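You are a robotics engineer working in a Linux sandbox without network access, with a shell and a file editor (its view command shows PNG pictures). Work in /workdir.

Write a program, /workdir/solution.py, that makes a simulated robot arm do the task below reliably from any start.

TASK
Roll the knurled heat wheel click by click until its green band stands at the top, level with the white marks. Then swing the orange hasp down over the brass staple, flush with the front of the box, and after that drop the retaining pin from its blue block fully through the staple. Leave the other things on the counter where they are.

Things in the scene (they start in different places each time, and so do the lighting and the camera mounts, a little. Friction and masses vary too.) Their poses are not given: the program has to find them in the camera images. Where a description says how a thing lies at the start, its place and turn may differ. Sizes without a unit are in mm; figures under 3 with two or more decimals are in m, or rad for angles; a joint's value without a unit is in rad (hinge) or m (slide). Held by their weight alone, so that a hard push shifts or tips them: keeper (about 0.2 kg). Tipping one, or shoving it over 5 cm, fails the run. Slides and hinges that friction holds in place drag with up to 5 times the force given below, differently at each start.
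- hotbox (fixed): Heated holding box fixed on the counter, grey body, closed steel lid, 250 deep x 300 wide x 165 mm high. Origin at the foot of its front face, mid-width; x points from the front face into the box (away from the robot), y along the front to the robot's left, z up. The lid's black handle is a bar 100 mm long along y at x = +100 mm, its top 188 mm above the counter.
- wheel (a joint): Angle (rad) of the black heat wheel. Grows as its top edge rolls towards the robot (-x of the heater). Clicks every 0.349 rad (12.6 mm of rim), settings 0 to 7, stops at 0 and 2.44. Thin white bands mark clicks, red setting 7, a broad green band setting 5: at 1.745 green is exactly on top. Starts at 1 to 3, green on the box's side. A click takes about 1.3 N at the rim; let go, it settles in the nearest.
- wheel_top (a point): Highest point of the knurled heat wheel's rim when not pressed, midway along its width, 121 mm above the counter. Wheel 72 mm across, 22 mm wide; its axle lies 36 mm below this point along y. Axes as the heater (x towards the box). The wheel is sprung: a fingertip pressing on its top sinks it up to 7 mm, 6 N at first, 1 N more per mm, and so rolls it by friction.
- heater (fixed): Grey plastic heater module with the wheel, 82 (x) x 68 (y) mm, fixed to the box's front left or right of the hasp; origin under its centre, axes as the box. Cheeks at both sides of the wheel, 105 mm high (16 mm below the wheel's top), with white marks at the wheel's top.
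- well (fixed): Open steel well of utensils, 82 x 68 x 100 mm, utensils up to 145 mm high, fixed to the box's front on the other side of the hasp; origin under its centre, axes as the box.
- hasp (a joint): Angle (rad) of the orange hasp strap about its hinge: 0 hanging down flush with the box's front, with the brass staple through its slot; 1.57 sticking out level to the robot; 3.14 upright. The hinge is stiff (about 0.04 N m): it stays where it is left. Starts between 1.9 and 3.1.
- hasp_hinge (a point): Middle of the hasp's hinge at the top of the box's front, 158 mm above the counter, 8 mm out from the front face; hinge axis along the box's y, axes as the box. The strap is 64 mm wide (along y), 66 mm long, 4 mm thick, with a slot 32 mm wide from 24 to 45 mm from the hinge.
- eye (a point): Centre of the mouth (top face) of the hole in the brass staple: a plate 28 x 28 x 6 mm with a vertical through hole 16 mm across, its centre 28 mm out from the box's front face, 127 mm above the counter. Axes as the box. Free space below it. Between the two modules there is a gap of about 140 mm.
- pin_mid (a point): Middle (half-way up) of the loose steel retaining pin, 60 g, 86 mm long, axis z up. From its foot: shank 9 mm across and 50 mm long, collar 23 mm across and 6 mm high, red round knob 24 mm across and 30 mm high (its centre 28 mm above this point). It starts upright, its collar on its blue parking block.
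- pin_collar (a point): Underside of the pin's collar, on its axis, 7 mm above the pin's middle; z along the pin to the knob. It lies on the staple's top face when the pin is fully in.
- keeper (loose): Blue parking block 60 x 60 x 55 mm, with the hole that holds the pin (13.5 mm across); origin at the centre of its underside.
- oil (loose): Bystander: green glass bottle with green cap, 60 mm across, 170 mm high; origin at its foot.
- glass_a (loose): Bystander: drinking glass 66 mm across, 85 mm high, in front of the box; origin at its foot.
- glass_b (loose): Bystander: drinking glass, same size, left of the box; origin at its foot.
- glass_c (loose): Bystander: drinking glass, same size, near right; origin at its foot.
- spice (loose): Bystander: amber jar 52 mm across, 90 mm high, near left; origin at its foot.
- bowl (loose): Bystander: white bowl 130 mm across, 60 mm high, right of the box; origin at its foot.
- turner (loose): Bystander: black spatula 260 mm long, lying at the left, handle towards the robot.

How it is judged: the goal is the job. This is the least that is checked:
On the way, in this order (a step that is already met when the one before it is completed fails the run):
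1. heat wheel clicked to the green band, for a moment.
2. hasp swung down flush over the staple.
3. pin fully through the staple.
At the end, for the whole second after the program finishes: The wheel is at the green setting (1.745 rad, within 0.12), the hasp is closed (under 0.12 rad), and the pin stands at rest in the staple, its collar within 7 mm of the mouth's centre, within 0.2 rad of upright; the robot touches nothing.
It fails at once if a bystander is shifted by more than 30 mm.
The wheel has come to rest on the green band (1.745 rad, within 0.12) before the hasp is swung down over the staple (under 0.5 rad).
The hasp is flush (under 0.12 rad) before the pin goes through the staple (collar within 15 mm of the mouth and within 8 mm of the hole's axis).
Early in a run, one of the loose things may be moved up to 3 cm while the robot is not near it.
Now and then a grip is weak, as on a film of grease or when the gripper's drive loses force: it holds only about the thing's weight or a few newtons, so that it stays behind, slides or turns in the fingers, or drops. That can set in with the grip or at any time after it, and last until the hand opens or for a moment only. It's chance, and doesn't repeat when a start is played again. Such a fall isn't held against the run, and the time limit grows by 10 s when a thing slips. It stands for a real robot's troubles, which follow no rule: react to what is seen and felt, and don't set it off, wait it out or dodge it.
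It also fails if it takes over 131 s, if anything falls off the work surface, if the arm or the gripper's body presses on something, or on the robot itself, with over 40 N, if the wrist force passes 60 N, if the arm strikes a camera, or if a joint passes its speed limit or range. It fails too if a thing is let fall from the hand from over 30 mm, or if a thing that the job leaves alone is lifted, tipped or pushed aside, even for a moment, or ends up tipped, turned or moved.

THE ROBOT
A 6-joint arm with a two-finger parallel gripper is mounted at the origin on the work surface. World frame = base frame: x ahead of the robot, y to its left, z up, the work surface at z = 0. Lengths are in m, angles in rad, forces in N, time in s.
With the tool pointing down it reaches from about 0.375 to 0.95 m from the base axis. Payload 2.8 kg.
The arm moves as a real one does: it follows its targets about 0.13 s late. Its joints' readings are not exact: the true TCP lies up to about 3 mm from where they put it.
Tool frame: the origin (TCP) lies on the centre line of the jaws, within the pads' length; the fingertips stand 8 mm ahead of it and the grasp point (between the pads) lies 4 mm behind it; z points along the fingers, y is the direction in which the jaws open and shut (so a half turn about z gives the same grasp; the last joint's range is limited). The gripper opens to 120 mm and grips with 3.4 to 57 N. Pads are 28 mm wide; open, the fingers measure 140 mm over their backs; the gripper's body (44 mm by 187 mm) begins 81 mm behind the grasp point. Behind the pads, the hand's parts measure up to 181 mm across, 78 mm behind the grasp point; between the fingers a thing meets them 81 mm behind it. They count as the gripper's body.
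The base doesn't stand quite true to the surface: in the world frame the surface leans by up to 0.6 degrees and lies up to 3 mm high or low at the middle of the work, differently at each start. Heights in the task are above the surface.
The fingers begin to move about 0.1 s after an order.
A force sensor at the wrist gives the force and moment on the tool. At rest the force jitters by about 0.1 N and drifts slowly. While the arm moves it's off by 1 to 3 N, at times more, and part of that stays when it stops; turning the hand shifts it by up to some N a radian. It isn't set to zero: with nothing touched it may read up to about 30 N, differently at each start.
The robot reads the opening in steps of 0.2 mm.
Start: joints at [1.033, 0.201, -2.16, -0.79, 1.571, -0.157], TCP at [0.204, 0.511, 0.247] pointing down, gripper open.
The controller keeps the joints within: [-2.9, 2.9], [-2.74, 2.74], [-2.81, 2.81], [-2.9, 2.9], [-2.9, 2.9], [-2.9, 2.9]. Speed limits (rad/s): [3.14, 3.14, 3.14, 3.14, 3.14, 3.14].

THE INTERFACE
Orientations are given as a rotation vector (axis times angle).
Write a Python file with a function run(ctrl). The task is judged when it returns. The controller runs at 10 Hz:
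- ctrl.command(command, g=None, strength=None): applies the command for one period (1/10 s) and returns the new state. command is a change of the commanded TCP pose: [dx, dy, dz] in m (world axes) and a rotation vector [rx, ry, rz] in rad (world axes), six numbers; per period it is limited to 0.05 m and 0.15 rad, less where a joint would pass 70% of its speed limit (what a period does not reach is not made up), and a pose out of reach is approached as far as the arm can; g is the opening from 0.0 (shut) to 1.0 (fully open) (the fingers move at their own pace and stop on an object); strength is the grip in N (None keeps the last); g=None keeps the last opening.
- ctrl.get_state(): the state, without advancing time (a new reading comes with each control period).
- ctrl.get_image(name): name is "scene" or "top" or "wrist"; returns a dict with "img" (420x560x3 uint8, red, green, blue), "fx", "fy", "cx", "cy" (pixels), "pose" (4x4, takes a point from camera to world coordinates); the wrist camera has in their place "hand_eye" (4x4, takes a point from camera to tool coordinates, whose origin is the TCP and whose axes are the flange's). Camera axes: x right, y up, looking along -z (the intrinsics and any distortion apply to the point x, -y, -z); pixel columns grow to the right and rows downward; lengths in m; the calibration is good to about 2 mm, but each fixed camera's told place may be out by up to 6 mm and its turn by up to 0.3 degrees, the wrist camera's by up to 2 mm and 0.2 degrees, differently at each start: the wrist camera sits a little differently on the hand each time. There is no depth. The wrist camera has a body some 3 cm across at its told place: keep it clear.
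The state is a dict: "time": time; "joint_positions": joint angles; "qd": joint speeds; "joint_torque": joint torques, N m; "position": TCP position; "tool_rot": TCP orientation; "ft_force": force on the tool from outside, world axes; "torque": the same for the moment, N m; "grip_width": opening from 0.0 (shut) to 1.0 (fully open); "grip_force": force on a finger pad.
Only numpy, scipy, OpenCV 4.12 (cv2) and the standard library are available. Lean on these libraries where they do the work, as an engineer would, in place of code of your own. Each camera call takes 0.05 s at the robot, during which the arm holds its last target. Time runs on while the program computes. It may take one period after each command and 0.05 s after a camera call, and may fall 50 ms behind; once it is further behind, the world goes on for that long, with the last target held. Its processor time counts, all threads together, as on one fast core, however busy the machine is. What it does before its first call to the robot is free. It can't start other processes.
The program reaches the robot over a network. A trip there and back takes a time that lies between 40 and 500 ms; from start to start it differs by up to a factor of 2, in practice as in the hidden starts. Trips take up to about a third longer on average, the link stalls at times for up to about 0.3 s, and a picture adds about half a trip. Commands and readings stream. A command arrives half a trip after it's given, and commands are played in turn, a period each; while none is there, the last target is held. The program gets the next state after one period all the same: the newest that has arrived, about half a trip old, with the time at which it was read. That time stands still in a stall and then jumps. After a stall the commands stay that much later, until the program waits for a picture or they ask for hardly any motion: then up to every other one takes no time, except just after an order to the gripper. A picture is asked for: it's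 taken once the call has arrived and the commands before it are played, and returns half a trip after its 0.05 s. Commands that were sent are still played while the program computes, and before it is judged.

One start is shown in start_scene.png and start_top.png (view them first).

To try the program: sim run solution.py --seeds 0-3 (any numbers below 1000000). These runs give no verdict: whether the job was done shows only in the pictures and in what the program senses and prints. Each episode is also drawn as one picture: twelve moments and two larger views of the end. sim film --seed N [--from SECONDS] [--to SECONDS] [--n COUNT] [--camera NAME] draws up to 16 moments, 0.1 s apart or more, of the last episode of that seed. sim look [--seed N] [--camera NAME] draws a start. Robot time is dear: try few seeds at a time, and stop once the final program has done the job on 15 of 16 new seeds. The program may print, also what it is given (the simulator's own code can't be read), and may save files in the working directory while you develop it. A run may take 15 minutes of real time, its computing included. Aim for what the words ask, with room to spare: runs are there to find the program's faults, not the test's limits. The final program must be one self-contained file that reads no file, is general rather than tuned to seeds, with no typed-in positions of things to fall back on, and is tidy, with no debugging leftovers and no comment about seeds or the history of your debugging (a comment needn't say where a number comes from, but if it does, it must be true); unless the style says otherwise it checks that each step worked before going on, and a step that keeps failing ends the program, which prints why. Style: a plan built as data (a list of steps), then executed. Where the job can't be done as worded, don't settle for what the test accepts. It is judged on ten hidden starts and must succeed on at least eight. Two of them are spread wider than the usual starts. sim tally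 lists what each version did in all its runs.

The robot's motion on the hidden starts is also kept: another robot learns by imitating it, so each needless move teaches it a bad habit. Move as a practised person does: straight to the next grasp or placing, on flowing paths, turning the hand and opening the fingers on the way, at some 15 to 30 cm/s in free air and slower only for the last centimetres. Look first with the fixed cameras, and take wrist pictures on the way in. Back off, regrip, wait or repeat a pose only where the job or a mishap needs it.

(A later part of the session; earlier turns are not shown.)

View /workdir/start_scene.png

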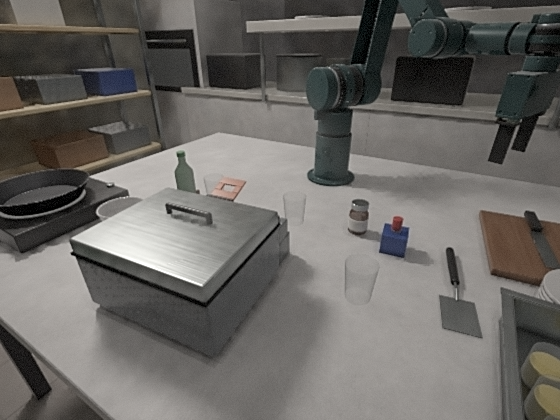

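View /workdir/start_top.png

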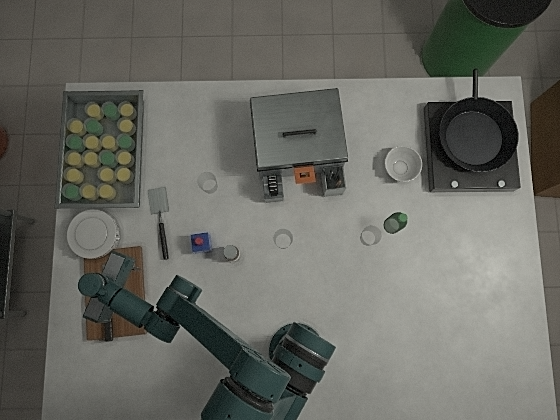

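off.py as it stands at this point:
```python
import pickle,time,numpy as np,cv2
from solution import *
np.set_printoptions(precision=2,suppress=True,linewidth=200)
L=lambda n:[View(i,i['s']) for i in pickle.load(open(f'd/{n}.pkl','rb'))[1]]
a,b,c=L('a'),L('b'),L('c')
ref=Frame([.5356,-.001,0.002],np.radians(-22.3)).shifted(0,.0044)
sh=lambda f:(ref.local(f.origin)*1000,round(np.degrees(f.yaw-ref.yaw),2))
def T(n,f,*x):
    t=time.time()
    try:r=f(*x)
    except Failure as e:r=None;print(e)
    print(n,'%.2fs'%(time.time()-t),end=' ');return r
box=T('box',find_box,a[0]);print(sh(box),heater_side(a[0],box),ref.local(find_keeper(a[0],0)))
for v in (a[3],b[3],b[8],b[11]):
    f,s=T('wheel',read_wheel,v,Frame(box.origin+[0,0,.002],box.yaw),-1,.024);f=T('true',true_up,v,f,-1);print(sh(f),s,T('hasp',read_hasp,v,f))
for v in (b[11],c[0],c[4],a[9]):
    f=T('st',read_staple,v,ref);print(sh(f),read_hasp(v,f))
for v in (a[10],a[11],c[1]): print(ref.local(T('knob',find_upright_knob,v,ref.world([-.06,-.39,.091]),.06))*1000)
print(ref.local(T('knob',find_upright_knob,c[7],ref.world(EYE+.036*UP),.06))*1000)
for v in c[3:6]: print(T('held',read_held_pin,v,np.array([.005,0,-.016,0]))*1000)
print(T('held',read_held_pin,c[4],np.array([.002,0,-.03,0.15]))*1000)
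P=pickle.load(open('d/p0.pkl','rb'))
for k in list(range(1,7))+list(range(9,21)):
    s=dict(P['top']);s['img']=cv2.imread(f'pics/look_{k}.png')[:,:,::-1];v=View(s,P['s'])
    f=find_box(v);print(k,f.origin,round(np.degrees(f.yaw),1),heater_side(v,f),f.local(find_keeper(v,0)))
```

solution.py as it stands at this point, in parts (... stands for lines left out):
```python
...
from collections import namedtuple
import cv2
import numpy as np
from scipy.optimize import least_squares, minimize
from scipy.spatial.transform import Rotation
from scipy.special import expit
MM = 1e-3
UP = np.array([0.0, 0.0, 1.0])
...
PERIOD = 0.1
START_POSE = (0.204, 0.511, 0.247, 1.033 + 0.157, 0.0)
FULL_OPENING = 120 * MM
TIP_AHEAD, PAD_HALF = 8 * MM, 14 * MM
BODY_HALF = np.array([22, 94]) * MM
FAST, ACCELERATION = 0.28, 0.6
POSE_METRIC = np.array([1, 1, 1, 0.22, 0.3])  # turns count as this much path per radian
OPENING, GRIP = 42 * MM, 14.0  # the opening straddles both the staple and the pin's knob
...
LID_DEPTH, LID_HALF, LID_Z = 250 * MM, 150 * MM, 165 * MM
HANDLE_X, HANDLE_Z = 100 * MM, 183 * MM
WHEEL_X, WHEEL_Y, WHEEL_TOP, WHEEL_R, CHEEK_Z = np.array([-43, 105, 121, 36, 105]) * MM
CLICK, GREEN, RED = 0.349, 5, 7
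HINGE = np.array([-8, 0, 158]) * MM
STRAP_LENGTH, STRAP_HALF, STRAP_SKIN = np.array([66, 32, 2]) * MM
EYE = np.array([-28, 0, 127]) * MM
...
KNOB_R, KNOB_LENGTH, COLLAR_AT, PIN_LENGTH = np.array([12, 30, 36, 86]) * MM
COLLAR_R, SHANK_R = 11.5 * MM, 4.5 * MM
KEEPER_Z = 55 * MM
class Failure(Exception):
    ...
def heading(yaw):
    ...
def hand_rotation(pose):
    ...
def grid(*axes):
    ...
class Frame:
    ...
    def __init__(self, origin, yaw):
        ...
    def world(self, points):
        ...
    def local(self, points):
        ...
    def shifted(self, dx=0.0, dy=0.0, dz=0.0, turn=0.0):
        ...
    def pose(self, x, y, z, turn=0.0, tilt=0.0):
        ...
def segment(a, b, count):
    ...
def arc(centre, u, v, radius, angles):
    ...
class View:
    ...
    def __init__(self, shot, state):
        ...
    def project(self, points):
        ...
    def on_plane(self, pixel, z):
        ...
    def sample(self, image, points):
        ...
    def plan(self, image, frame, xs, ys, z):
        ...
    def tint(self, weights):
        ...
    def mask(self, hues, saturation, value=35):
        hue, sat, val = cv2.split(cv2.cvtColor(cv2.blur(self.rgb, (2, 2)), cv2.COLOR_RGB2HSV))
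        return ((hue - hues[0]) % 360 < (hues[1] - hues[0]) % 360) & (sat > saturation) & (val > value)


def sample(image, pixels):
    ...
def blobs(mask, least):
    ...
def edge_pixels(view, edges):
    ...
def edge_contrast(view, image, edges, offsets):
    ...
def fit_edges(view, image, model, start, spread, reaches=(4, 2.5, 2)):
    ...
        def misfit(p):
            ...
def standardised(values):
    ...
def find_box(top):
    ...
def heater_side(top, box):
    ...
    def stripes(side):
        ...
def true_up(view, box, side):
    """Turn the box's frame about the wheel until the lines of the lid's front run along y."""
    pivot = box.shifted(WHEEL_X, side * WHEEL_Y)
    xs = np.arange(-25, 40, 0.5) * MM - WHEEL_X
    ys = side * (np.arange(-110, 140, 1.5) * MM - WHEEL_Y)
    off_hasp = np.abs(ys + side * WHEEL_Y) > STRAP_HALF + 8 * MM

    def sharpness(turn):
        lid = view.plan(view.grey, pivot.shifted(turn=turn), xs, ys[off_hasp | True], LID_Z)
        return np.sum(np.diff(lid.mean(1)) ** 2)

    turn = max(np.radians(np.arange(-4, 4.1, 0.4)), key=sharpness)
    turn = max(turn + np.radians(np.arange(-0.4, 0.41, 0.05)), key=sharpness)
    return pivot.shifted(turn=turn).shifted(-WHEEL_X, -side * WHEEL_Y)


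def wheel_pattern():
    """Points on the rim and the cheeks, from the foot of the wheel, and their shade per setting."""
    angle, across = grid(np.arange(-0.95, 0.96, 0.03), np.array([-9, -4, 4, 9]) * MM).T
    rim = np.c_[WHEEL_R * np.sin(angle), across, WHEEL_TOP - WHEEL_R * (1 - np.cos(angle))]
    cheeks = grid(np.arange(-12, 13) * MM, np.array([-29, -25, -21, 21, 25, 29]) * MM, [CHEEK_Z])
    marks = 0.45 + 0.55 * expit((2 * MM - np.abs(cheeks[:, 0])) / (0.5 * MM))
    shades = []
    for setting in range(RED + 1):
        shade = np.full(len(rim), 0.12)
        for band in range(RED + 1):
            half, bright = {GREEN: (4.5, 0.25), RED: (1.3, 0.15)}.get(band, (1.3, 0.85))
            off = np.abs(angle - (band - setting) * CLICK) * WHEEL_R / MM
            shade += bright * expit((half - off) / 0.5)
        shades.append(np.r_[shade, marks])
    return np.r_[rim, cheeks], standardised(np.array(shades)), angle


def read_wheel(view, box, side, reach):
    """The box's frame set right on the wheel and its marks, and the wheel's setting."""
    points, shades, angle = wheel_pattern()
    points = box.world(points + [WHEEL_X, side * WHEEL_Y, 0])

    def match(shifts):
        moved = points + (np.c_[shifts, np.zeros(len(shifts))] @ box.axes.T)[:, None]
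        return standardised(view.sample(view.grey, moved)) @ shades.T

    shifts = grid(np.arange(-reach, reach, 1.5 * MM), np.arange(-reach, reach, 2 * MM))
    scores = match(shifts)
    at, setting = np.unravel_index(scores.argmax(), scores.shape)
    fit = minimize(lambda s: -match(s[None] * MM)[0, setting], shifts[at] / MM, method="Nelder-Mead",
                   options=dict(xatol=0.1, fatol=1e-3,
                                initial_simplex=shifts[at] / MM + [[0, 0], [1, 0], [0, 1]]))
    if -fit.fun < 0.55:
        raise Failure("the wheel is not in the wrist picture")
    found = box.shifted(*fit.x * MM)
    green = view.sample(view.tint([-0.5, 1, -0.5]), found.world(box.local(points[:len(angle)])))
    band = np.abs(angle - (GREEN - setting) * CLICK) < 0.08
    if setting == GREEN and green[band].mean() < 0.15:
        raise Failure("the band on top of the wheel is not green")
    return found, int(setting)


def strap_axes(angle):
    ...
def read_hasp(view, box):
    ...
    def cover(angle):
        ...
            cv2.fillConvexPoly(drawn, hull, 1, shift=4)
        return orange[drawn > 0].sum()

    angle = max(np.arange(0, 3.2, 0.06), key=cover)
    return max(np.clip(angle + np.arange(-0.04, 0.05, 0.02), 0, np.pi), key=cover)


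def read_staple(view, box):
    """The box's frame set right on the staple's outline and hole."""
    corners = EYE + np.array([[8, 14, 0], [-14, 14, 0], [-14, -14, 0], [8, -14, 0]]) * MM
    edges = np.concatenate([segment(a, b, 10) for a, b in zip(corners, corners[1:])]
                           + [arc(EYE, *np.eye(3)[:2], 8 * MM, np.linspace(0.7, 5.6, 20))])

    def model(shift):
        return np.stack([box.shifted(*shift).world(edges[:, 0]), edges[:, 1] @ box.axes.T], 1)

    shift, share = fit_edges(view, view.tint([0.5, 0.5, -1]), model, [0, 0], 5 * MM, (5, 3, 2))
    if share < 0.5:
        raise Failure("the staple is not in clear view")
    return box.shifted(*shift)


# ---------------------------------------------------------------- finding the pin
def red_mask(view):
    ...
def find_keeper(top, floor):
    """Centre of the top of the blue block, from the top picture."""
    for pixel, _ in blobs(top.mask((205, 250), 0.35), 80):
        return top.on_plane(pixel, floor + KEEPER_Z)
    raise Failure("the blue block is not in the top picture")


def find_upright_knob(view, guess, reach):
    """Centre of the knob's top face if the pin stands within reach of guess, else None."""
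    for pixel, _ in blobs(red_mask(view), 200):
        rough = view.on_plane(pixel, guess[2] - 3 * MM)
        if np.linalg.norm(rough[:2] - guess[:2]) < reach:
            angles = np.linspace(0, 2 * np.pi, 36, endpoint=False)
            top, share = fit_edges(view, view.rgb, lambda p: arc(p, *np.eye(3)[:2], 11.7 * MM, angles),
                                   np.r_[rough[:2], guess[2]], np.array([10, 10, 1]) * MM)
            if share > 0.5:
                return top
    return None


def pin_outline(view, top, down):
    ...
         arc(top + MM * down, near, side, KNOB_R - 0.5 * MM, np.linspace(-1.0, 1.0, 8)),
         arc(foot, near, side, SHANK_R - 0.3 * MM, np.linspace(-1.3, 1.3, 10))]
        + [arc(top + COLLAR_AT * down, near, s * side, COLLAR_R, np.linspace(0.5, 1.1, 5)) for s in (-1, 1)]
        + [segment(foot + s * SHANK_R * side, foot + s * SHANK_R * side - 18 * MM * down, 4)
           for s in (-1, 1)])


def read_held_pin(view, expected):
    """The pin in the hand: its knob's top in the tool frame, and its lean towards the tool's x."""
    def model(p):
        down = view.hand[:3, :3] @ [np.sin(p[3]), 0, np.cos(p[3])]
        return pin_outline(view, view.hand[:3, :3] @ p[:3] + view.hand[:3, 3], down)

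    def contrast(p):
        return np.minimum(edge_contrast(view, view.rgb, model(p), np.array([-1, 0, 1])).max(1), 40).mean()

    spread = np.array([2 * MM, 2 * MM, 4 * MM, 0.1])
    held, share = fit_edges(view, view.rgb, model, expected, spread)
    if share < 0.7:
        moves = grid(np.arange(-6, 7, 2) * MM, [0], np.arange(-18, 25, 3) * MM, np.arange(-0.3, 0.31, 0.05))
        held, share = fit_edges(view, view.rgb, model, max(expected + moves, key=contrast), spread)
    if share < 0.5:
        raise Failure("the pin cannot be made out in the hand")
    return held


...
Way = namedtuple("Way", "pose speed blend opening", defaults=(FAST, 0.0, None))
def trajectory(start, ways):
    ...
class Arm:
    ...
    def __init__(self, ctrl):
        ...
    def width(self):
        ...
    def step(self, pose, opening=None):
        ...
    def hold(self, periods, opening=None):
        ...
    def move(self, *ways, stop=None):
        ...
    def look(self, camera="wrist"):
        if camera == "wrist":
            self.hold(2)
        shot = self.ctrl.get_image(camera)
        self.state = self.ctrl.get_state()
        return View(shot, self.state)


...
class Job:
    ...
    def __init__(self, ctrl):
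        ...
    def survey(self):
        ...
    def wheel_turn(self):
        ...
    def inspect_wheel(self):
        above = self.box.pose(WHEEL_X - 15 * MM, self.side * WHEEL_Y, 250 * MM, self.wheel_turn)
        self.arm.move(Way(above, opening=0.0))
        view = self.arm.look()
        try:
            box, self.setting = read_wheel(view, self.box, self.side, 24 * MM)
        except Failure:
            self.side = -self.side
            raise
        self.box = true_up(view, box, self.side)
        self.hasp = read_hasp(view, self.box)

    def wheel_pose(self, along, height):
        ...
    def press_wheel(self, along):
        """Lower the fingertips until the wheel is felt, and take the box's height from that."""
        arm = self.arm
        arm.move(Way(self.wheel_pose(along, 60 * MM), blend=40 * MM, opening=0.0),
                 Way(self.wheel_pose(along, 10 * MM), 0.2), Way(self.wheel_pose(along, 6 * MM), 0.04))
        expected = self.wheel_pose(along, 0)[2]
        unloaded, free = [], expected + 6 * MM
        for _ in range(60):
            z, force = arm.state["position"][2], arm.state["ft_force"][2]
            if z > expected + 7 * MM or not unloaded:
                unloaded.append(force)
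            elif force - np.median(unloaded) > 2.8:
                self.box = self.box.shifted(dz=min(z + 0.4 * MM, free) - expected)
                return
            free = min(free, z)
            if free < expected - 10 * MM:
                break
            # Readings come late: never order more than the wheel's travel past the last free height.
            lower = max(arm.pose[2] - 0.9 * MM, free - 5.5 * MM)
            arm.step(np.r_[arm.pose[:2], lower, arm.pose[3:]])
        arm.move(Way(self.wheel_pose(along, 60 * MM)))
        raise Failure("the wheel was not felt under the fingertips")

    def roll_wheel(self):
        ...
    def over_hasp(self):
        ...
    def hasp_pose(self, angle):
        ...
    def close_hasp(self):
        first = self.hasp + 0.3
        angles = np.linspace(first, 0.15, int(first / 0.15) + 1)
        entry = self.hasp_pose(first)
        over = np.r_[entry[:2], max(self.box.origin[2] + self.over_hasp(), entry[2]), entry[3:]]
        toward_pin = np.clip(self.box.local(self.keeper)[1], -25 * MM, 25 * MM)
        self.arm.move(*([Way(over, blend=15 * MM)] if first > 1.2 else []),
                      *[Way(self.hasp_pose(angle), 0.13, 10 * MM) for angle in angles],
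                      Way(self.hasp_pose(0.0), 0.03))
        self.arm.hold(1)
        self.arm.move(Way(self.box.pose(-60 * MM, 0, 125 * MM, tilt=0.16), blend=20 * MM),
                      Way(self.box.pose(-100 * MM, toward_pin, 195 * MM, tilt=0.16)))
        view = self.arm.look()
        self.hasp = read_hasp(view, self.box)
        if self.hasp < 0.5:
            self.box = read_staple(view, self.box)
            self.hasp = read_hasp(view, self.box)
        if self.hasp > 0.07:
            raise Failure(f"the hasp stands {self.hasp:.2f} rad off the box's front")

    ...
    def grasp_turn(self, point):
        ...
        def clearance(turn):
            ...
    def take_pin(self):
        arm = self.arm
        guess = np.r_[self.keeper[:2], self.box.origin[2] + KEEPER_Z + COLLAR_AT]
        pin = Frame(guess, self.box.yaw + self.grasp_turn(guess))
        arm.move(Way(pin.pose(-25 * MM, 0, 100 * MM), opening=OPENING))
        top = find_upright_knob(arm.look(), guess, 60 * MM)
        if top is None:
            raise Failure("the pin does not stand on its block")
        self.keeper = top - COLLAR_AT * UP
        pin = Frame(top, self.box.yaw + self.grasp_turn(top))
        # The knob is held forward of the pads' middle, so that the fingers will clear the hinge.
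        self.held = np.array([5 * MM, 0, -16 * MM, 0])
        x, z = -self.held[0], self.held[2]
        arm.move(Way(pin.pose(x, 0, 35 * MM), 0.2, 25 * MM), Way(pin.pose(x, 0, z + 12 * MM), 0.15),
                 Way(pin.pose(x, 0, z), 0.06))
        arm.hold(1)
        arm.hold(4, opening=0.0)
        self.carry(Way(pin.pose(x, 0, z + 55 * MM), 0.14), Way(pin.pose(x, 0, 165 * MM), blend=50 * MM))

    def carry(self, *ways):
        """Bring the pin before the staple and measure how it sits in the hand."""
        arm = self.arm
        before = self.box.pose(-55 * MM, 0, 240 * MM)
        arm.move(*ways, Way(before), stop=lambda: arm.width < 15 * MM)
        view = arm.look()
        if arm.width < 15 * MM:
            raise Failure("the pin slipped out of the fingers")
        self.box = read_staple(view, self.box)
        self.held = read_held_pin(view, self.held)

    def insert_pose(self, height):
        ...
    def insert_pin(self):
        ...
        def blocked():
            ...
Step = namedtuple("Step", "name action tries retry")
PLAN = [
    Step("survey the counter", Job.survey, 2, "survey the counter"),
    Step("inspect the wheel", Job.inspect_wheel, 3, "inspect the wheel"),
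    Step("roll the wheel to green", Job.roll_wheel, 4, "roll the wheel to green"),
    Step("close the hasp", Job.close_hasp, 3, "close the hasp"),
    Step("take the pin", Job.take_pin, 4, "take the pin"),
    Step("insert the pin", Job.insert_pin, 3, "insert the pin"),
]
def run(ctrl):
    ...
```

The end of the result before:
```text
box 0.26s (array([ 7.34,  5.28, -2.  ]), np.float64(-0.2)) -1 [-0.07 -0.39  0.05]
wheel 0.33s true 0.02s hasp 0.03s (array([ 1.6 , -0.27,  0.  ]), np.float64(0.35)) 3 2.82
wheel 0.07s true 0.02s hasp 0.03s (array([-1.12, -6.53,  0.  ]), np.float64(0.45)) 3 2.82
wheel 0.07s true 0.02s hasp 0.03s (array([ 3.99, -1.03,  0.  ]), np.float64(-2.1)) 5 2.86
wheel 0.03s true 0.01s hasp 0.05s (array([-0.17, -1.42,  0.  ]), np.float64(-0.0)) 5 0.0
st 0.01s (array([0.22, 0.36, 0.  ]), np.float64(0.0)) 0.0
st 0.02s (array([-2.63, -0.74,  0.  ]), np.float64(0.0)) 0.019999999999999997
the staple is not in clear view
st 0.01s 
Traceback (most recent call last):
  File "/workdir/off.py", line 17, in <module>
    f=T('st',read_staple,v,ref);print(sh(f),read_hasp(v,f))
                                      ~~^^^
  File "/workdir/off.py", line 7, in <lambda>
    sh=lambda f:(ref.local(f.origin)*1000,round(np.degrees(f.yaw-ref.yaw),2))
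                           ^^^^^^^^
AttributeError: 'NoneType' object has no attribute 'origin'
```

```bash
cd /workdir; python3 - <<'E'
import re
s=open('solution.py').read()
s=s.replace("""    xs = np.arange(-25, 40, 0.5) * MM - WHEEL_X
    ys = side * (np.arange(-110, 140, 1.5) * MM - WHEEL_Y)
    off_hasp = np.abs(ys + side * WHEEL_Y) > STRAP_HALF + 8 * MM
""","""    xs = np.arange(-2, 70, 0.5) * MM - WHEEL_X
    ys = side * (np.arange(-110, 140, 1.5) * MM - WHEEL_Y)
""").replace("ys[off_hasp | True]","ys")
s=s.replace("""    cheeks = grid(np.arange(-12, 13) * MM, np.array([-29, -25, -21, 21, 25, 29]) * MM, [CHEEK_Z])
    marks = 0.45 + 0.55 * expit((2 * MM - np.abs(cheeks[:, 0])) / (0.5 * MM))
""","""    ys = np.array([14.5, 16, 17.5, 19, 23, 28]) * MM
    cheeks = grid(np.arange(-12, 13) * MM, np.r_[-ys, ys], [CHEEK_Z])
    marks = 0.45 + 0.55 * expit((2 - np.abs(cheeks[:, 0]) / MM) / 0.5)
    marks = 0.12 + (marks - 0.12) * expit((np.abs(cheeks[:, 1]) / MM - 16.5) / 0.7)
""")
open('solution.py','w').write(s)
E
cat > dbg.py <<'E'
import solution as S, numpy as np, cv2
orig=S.fit_edges; shots=[]
def fe(view,image,model,start,spread,reaches=(4,2.5,2)):
    p,sh=orig(view,image,model,start,spread,reaches)
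    px=view.project(model(p)[:,0]); c=px.mean(0).astype(int); k=4;h=50
    im=cv2.getRectSubPix(view.rgb,(2*h+1,2*h+1),tuple(map(float,c)))[:,:,::-1]
    im=cv2.resize((255*(im/255)**.7).astype(np.uint8),None,fx=k,fy=k,interpolation=cv2.INTER_CUBIC)
    for q in px: cv2.circle(im,tuple(np.int32((q-c+h+.5)*k)),1,(0,255,0),-1)
    cv2.putText(im,'%.2f'%sh,(5,20),0,.7,(0,255,255),2); shots.append(im); return p,sh
S.fit_edges=fe
def save(n=4):
    I=shots+[shots[0]*0]*(-len(shots)%n); cv2.imwrite('m.png',np.vstack([np.hstack(I[k:k+n]) for k in range(0,len(I),n)]))
E
sed -i 's/^from solution import \*/from solution import *\nimport dbg/; s/print(sh(f),read_hasp(v,f))/f=f or ref;print(sh(f),read_hasp(v,f))/' off.py; echo "dbg.save()" >> off.py; python3 off.py
```

View /workdir/m.png

```text
box 0.23s (array([ 7.34,  5.28, -2.  ]), np.float64(-0.2)) -1 [-0.07 -0.39  0.05]
wheel 0.29s true 0.01s hasp 0.02s (array([1.63, 0.29, 0.  ]), np.float64(0.35)) 3 2.82
wheel 0.06s true 0.01s hasp 0.03s (array([-1.53, -6.05,  0.  ]), np.float64(0.65)) 3 2.84
wheel 0.10s true 0.01s hasp 0.03s (array([ 3.99, -1.56,  0.  ]), np.float64(-2.1)) 5 2.86
wheel 0.05s true 0.02s hasp 0.03s (array([-0.49, -0.82,  0.  ]), np.float64(0.15)) 5 0.0
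st 0.09s (array([0.22, 0.36, 0.  ]), np.float64(0.0)) 0.0
st 0.02s (array([-2.63, -0.74,  0.  ]), np.float64(0.0)) 0.019999999999999997
the staple is not in clear view
st 0.02s (array([0., 0., 0.]), np.float64(0.0)) 0.16
st 0.01s (array([-0.25,  0.43,  0.  ]), np.float64(0.0)) 2.84
knob 0.02s [ -65.2  -398.86   90.74]
knob 0.02s [ -65.39 -398.68   90.4 ]
knob 0.02s [ -64.68 -404.78   90.61]
knob 0.02s [-31.17   0.5  165.85]
held 0.53s [-1.22  1.9  -9.72 29.06]
held 0.02s [  4.39   0.24 -18.08   1.08]
held 0.03s [  3.91   0.48 -17.38   5.37]
held 0.49s [  4.67   0.2  -18.49  -1.26]
1 [0.55 0.01 0.  ] -22.5 -1 [-0.08 -0.4   0.05]
2 [0.7  0.03 0.  ] -2.5 -1 [-0.18  0.26  0.05]
3 [0.55 0.02 0.  ] -30.0 -1 [ 0.12 -0.41  0.05]
4 [ 0.72 -0.06  0.  ] -2.5 1 [-0.33 -0.39  0.05]
5 [ 0.66 -0.04  0.  ] 7.5 1 [-0.19 -0.15  0.05]
6 [0.59 0.08 0.  ] -20.0 1 [-0.18  0.25  0.05]
Traceback (most recent call last):
  File "/workdir/off.py", line 26, in <module>
    f=find_box(v);print(k,f.origin,round(np.degrees(f.yaw),1),heater_side(v,f),f.local(find_keeper(v,0)))
                                                                                       ~~~~~~~~~~~^^^^^
  File "/workdir/solution.py", line 336, in find_keeper
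    raise Failure("the blue block is not in the top picture")
solution.Failure: the blue block is not in the top picture
```

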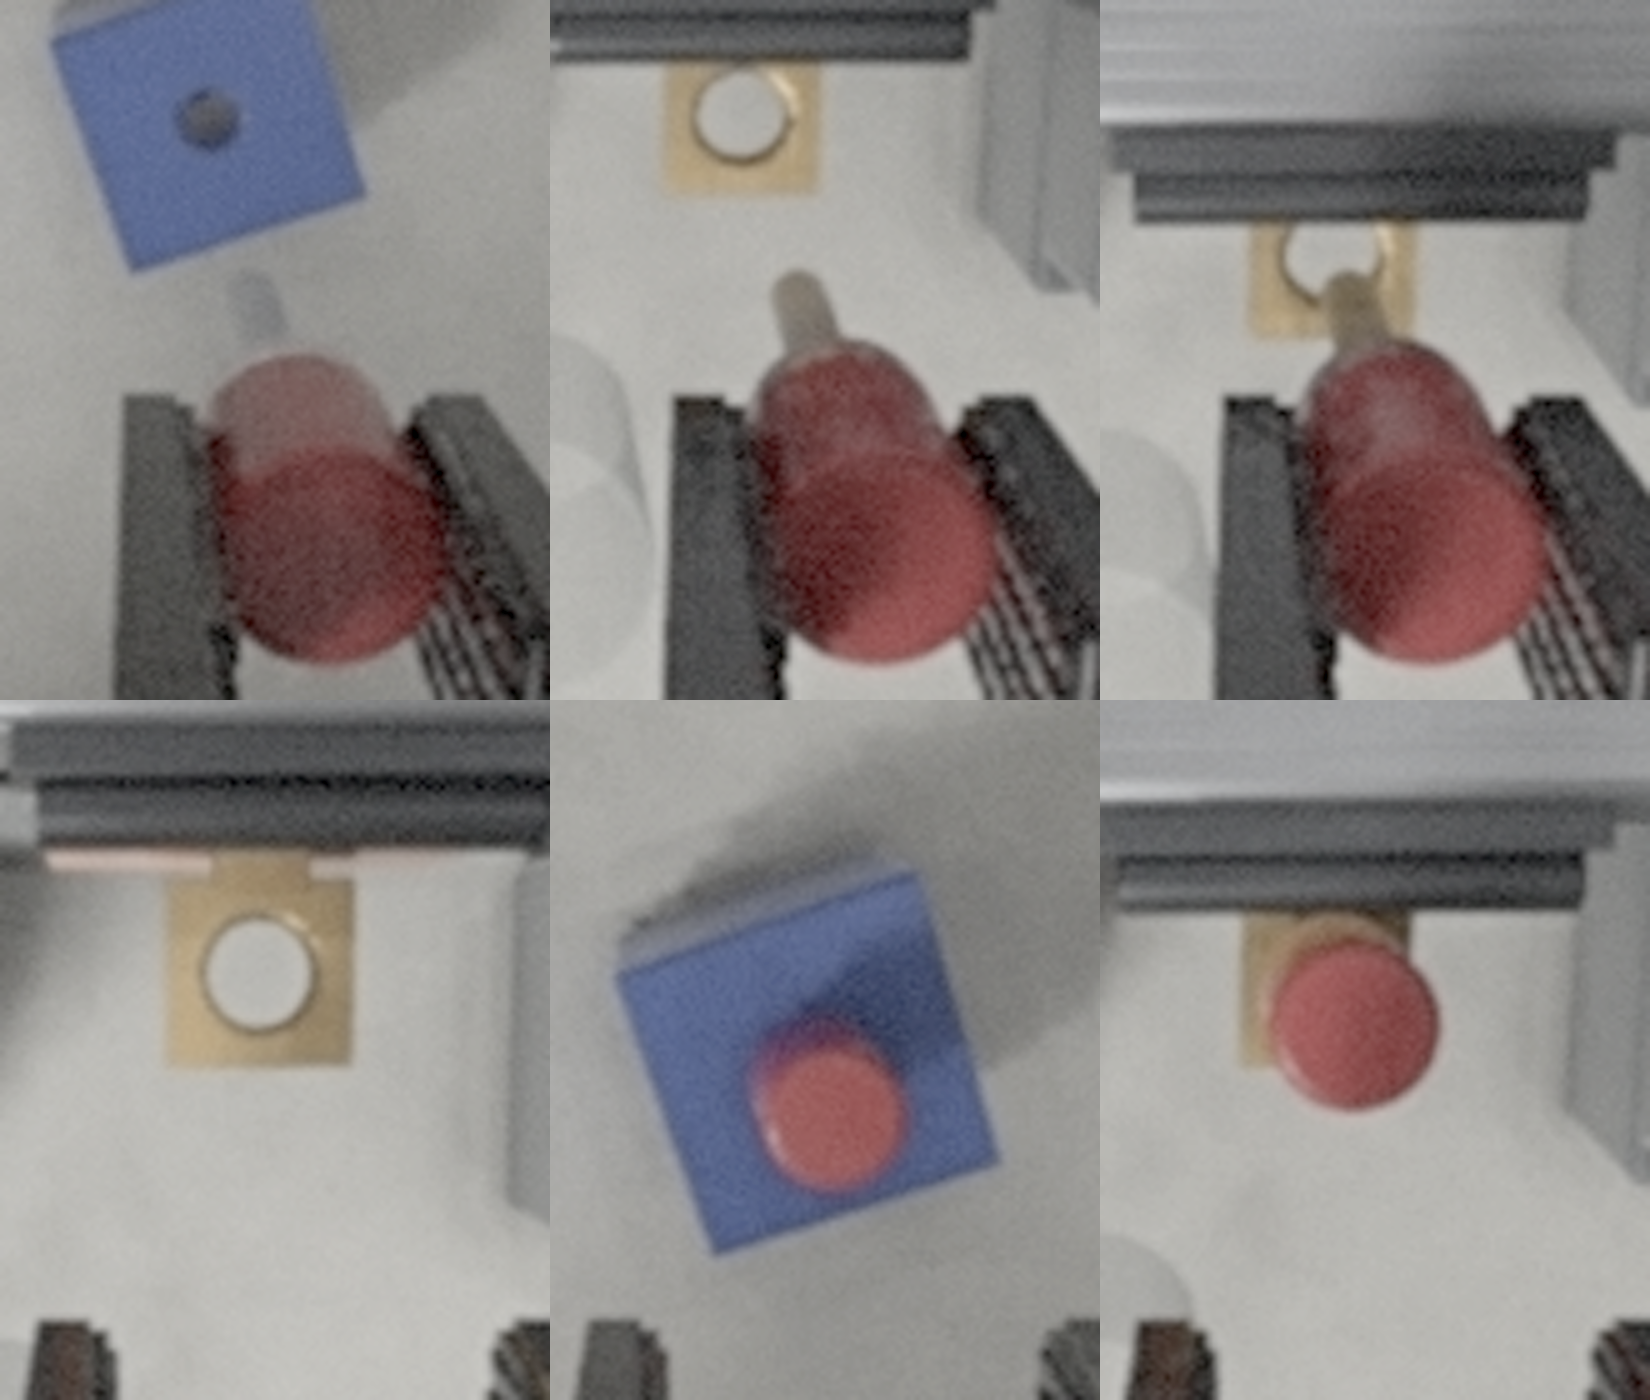

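```bash
cd /workdir; python3 - <<'E'
s=open('solution.py').read()
s=s.replace("top.mask((205, 250), 0.35), 80","top.mask((205, 250), 0.25), 60")
s=s.replace("""            self.hold(2)
        shot""","""            self.hold(3)  # the arm trails its targets and must be still for the picture
        shot""")
s=s.replace("""        above = self.box.pose(WHEEL_X - 15 * MM, self.side * WHEEL_Y, 250 * MM, self.wheel_turn)
""","""        above = self.box.pose(WHEEL_X - 25 * MM, self.side * WHEEL_Y, 250 * MM)
""")
s=s.replace("Way(self.wheel_pose(along, 60 * MM), blend=40 * MM, opening=0.0)","Way(self.wheel_pose(along, 45 * MM), blend=25 * MM, opening=0.0)")
s=s.replace("cv2.blur(self.rgb, (2, 2))","cv2.GaussianBlur(self.rgb, (3, 3), 0.6)")
open('solution.py','w').write(s)
E
python3 off.py | tail -18
```

View /workdir/m.png

```text
1 [0.55 0.01 0.  ] -22.5 -1 [-0.07 -0.4   0.05]
2 [0.7  0.03 0.  ] -2.5 -1 [-0.18  0.26  0.05]
3 [0.55 0.02 0.  ] -30.0 -1 [ 0.12 -0.41  0.05]
4 [ 0.72 -0.06  0.  ] -2.5 1 [-0.33 -0.39  0.05]
5 [ 0.66 -0.04  0.  ] 7.5 1 [-0.19 -0.15  0.05]
6 [0.59 0.08 0.  ] -20.0 1 [-0.17  0.25  0.05]
9 [0.65 0.01 0.  ] 2.5 1 [-0.2  -0.29  0.05]
10 [0.67 0.06 0.  ] -27.5 -1 [ 0.06 -0.42  0.05]
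11 [ 0.6  -0.01  0.  ] -22.5 1 [-0.32  0.3   0.05]
12 [0.56 0.11 0.  ] 27.5 1 [-0.1   0.22  0.05]
13 [ 0.63 -0.03  0.  ] -10.0 -1 [-0.07 -0.29  0.05]
14 [ 0.68 -0.04  0.  ] -27.5 -1 [-0.32  0.17  0.05]
15 [0.66 0.08 0.  ] -10.0 -1 [-0.05 -0.42  0.05]
16 [0.63 0.16 0.  ] -17.5 -1 [ 0.01 -0.61  0.05]
17 [ 0.63 -0.05  0.  ] -30.0 1 [-0.06 -0.38  0.05]
18 [ 0.58 -0.03  0.  ] -25.0 1 [ 0.09 -0.22  0.05]
19 [ 0.6  -0.02  0.  ] -5.0 -1 [-0.22 -0.37  0.05]
20 [ 0.53 -0.1   0.  ] -17.5 1 [-0.   -0.34  0.05]
```

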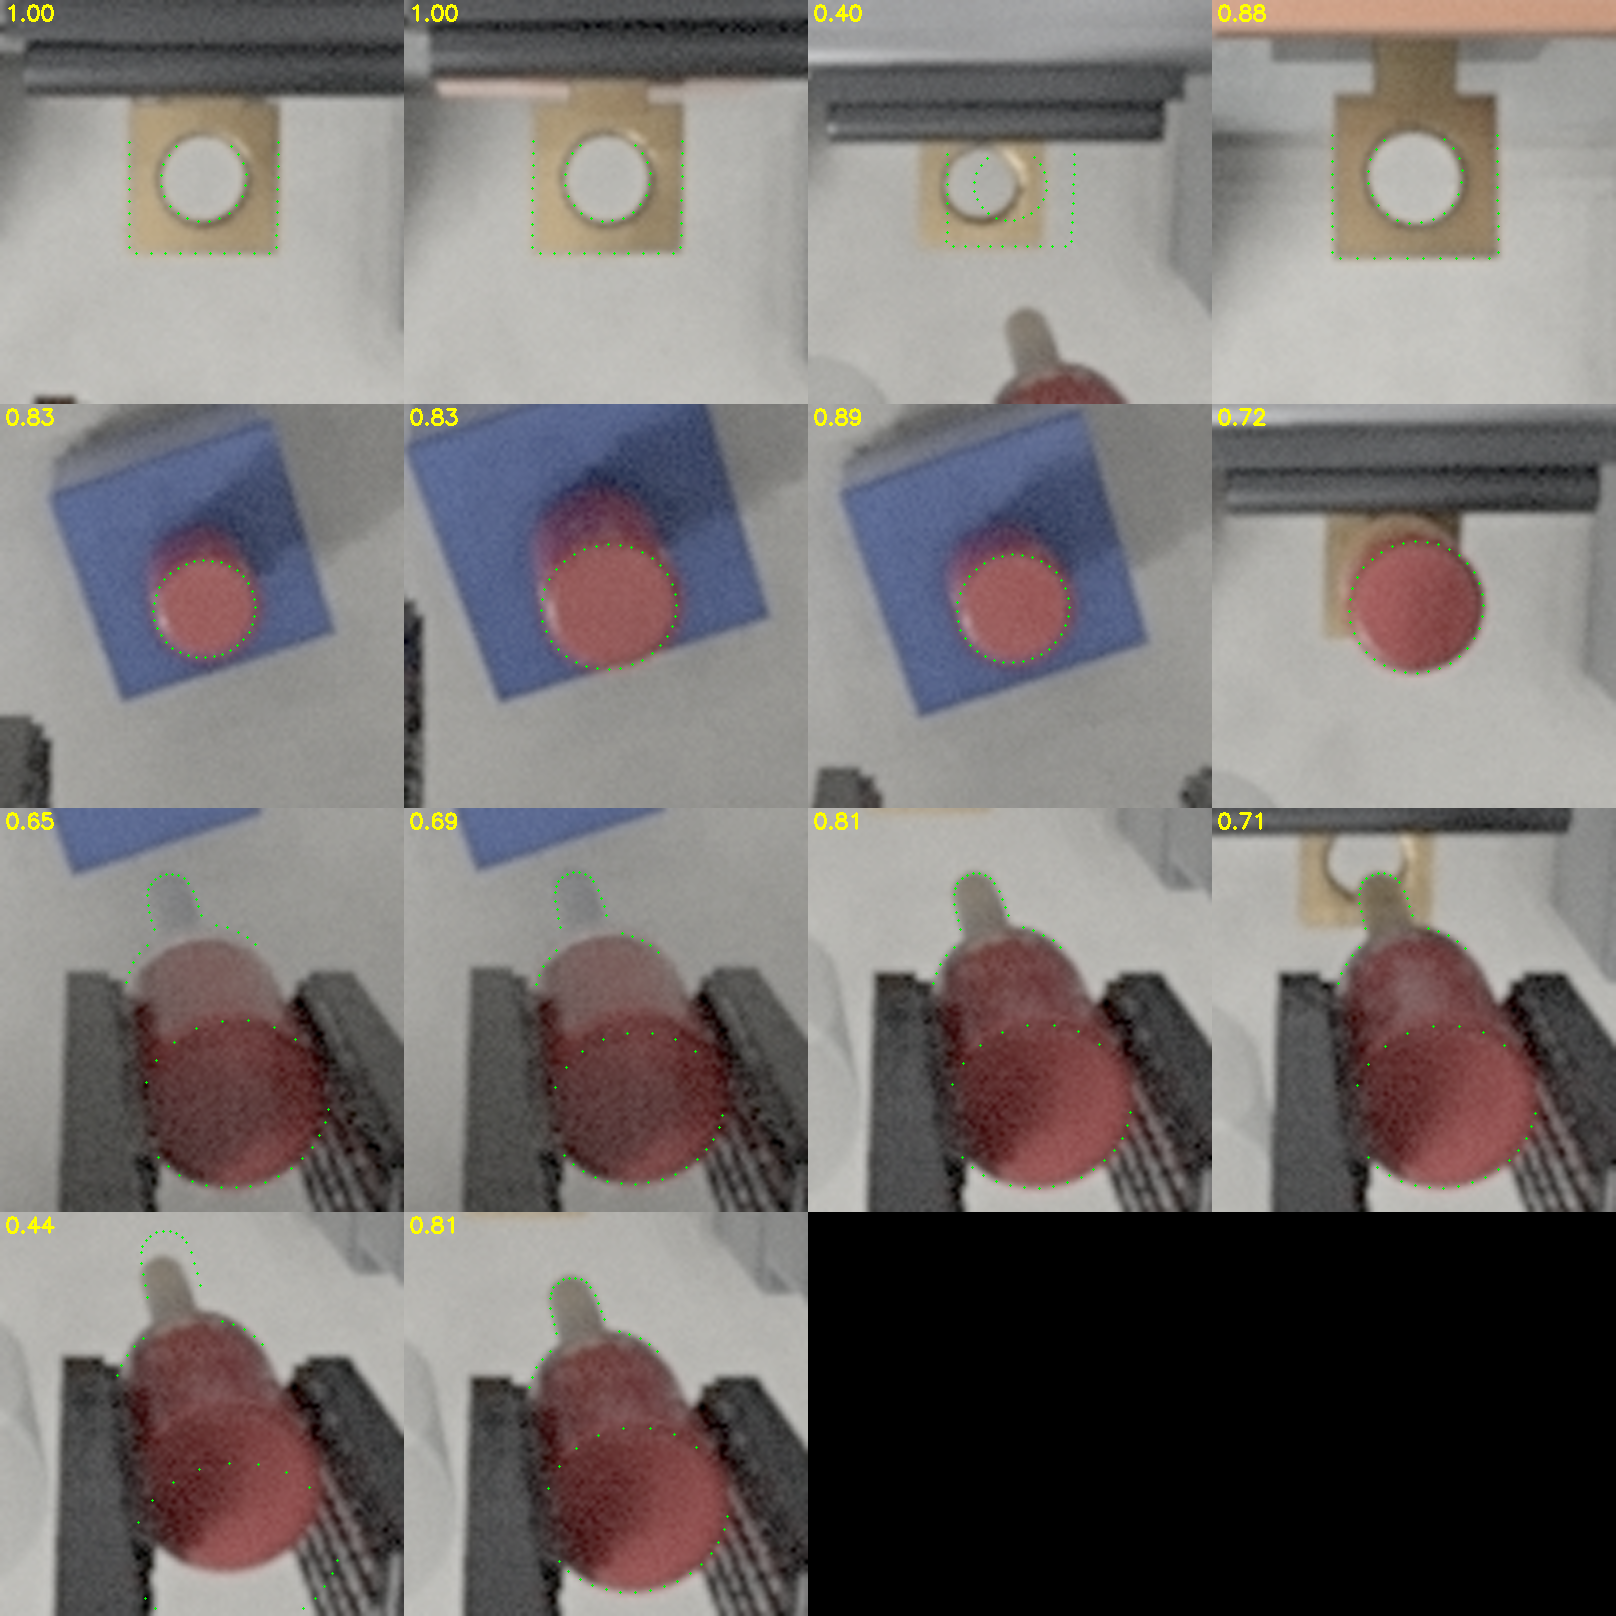

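```bash
cd /workdir; python3 - <<'E'
s=open('solution.py').read()
s=s.replace("""    shift, share = fit_edges(view, view.tint([0.5, 0.5, -1]), model, [0, 0], 5 * MM, (5, 3, 2))
""","""    brass = view.tint([0.5, 0.5, -1])
    x, y = grid(np.arange(-19, 7, 2) * MM, np.arange(-19, 20, 2) * MM).T
    plate = (np.maximum(np.abs(x), np.abs(y)) < 14 * MM) & (np.hypot(x, y) > 8 * MM)
    shifts = grid(np.arange(-10, 11) * MM, np.arange(-10, 11) * MM, [0])
    seen = view.sample(brass, box.world(EYE + np.c_[x, y, 0 * x] + shifts[:, None]))
    rough = shifts[(standardised(seen) @ standardised(1.0 * plate)).argmax(), :2]
    shift, share = fit_edges(view, brass, model, rough, 5 * MM, (3, 2))
""")
open('solution.py','w').write(s)
E
cat > rec.py <<'E'

import pickle as _pk, os as _os
_run = run
_ev = []
def _wrap(name):
    f = globals()[name]
    def g(*a):
        try: r = f(*a)
        except Failure as e:
            _ev.append((name, a, None)); raise
        _ev.append((name, a, r)); return r
    globals()[name] = g
for _n in 'find_box heater_side read_wheel true_up read_hasp read_staple find_upright_knob read_held_pin find_keeper find_fallen_pin'.split():
    if _n in globals(): _wrap(_n)
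def _plain(x):
    if isinstance(x, Frame): return ('F', x.origin, x.yaw)
    if isinstance(x, View): return ('V', x.k)
    if isinstance(x, tuple): return tuple(_plain(i) for i in x)
    return x
def run(ctrl):
    log, ims = [], []
    st, lk = Arm.step, Arm.look
    def step(self, pose, opening=None):
        st(self, pose, opening); log.append((np.array(pose), self.opening, self.state))
    class C:
        command = staticmethod(ctrl.command); get_state = staticmethod(ctrl.get_state)
        def get_image(s, n):
            im = ctrl.get_image(n); im['s'] = ctrl.get_state(); im['k'] = len(log); ims.append(im); return im
    def look(self, *a):
        v = lk(self, *a); v.k = len(ims) - 1; return v
    Arm.step, Arm.look = step, look
    try: _run(C())
    finally:
        Arm.step, Arm.look = st, lk
        tag = '%08x' % (int(ims[0]['img'].astype(np.int64).sum()) % 2**32)
        _pk.dump((log, ims, [_plain(e) for e in _ev]), open('/workdir/d/r%s.pkl' % tag, 'wb')); print('tag', tag)
E
cat > go.sh <<'E'
cat solution.py $2 rec.py > recorded.py
sim run recorded.py --seeds $1 | tee last.txt
python3 - <<'P'
import re,os
for m in re.finditer(r'seed (\d+): .*?tag (\w+)',open('last.txt').read(),re.S): os.replace(f'd/r{m[2]}.pkl',f'd/s{m[1]}.pkl')
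P
E
cat > rep.py <<'E'
import pickle,sys,numpy as np,cv2
from solution import *
np.set_printoptions(precision=1,suppress=True,linewidth=220)
def load(n): return pickle.load(open(f'd/s{n}.pkl','rb'))
def frames(ev):
    F=[]
    for n,a,r in ev:
        if r is None: continue
        if n in('find_box','true_up','read_staple'): F.append(Frame(*r[1:]))
    return F
if __name__=='__main__':
  rows=[]
  for n in sys.argv[1:]:
    log,ims,ev=load(n); ref=frames(ev)[-1]; print('== seed',n,(ref.origin*1000),round(np.degrees(ref.yaw),1))
    sh=lambda f:f"{ref.local(f[1])*1000} {np.degrees(f[2]-ref.yaw):.2f}"
    for nm,a,r in ev:
        if r is None: t='FAIL'
        elif nm in('find_box','true_up','read_staple'): t=sh(r)
        elif nm=='read_wheel': t=r[1]
        elif nm in('find_keeper','find_upright_knob'): t=ref.local(r)*1000
        elif nm=='read_held_pin': t=r*1000
        elif nm=='read_hasp': t=round(r,2)
        else: t=r
        print(f' {a[0][1]}:{nm}',t,end=';')
    print()
    I=[cv2.resize(i['img'][:,:,::-1],None,fx=.5,fy=.5,interpolation=cv2.INTER_AREA) for i in ims]; I+=[I[0]*0]*(-len(I)%7)
    rows+=[np.hstack(I[k:k+7]) for k in range(0,len(I),7)]
  cv2.imwrite('m.png',np.vstack(rows))
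E
cat > trace.py <<'E'
from rep import *
log,ims,ev=load(sys.argv[1]); ref=frames(ev)[-1]; F0=ims[1]['s']['ft_force']; K=[i['k'] for i in ims]
a,b=(int(x) for x in sys.argv[2:4]) if len(sys.argv)>2 else (0,999)
for k,(p,o,s) in list(enumerate(log))[a:b]: print('*' if k in K else ' ',k,'%.2f'%s['time'],ref.local(p[:3])*1000,ref.local(s['position'])*1000,(s['ft_force']-F0)@ref.axes,round(s['grip_width']*120,1),round(s['grip_force'],1))
E
bash go.sh 1-3; python3 rep.py 1 2 3
```

View /workdir/m.png

```text
seed 1: ran (10.69 s, 0.57 s of it while the program computed)
  peaks (forces smoothed over 0.04 s; joint_speed as a share of its limit): {'wrist_N': 1.32, 'joint_speed': 0.18}
  printed:
    Could not inspect the wheel: the band on top of the wheel is not green. Trying again.
    Could not inspect the wheel: the wheel is not in the wrist picture. Trying again.
    Stopped: could not inspect the wheel: the band on top of the wheel is not green.
    tag 04ae36d8
seed 2: ran (29.87 s, 0.41 s of it while the program computed)
  peaks (forces smoothed over 0.04 s; joint_speed as a share of its limit): {'wrist_N': 10.69, 'joint_speed': 0.36}
  printed:
    Done: the wheel is on green, the hasp is shut and the pin stands in the staple.
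    tag 042b68cb
seed 3: ran (34.21 s, 0.56 s of it while the program computed)
  peaks (forces smoothed over 0.04 s; joint_speed as a share of its limit): {'wrist_N': 10.15, 'joint_speed': 0.35}
  printed:
    Could not take the pin: the pin slipped out of the fingers. Trying again.
    Done: the wheel is on green, the hasp is shut and the pin stands in the staple.
    tag 045febfc
seed 1 drawn, picture: /workdir/pics/film_7_1.png
seed 2 drawn, picture: /workdir/pics/film_7_2.png
seed 3 drawn, picture: /workdir/pics/film_7_3.png
3 run
== seed 1 [699.8  41.8   0. ] -5.0
 0:find_box [0. 0. 0.] 0.00; 0:heater_side -1; 0:find_keeper [-186.8  255.2   55. ]; 1:read_wheel FAIL; 2:read_wheel FAIL; 3:read_wheel FAIL;
== seed 2 [545.7  23.7  -1.6] -27.9
 0:find_box [8.4 4.2 1.6] 0.40; 0:heater_side -1; 0:find_keeper [ 119.3 -416.7   56.6]; 1:read_wheel 1; 1:true_up [ 2.  -1.3  1.6] 0.00; 1:read_hasp 2.72; 2:read_wheel 5; 2:true_up [ 0.5 -0.7  0. ] 0.00; 2:read_hasp 2.74; 3:read_hasp 0.02; 3:read_staple [-0.8 -0.5  0. ] 0.00; 3:read_hasp 0.0; 4:find_upright_knob [ 124.9 -428.    90.4]; 5:read_staple [0. 0. 0.] 0.00; 5:read_held_pin [  2.3   0.3 -12.5   0.4]; 6:find_upright_knob [-26.8  -0.3 162.9];
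== seed 3 [702.3 -15.9  -0.4] -1.6
 0:find_box [ 2.  -3.5  0.4] -0.90; 0:heater_side 1; 0:find_keeper [-331.1 -408.3   55.4]; 1:read_wheel 2; 1:true_up [-1.4 -1.3  0.4] 0.00; 1:read_hasp 2.94; 2:read_wheel 5; 2:true_up [-0.5 -1.   0. ] 0.00; 2:read_hasp 2.94; 3:read_hasp 0.02; 3:read_staple [-0.8 -1.4  0. ] 0.00; 3:read_hasp 0.0; 4:find_upright_knob [-324.4 -410.6   91.6]; 6:find_upright_knob [-324.3 -411.2   91.5]; 7:read_staple [0. 0. 0.] 0.00; 7:read_held_pin [  2.5   0.  -11.6  14.5]; 8:find_upright_knob [-26.8  -0.7 166.5];
```

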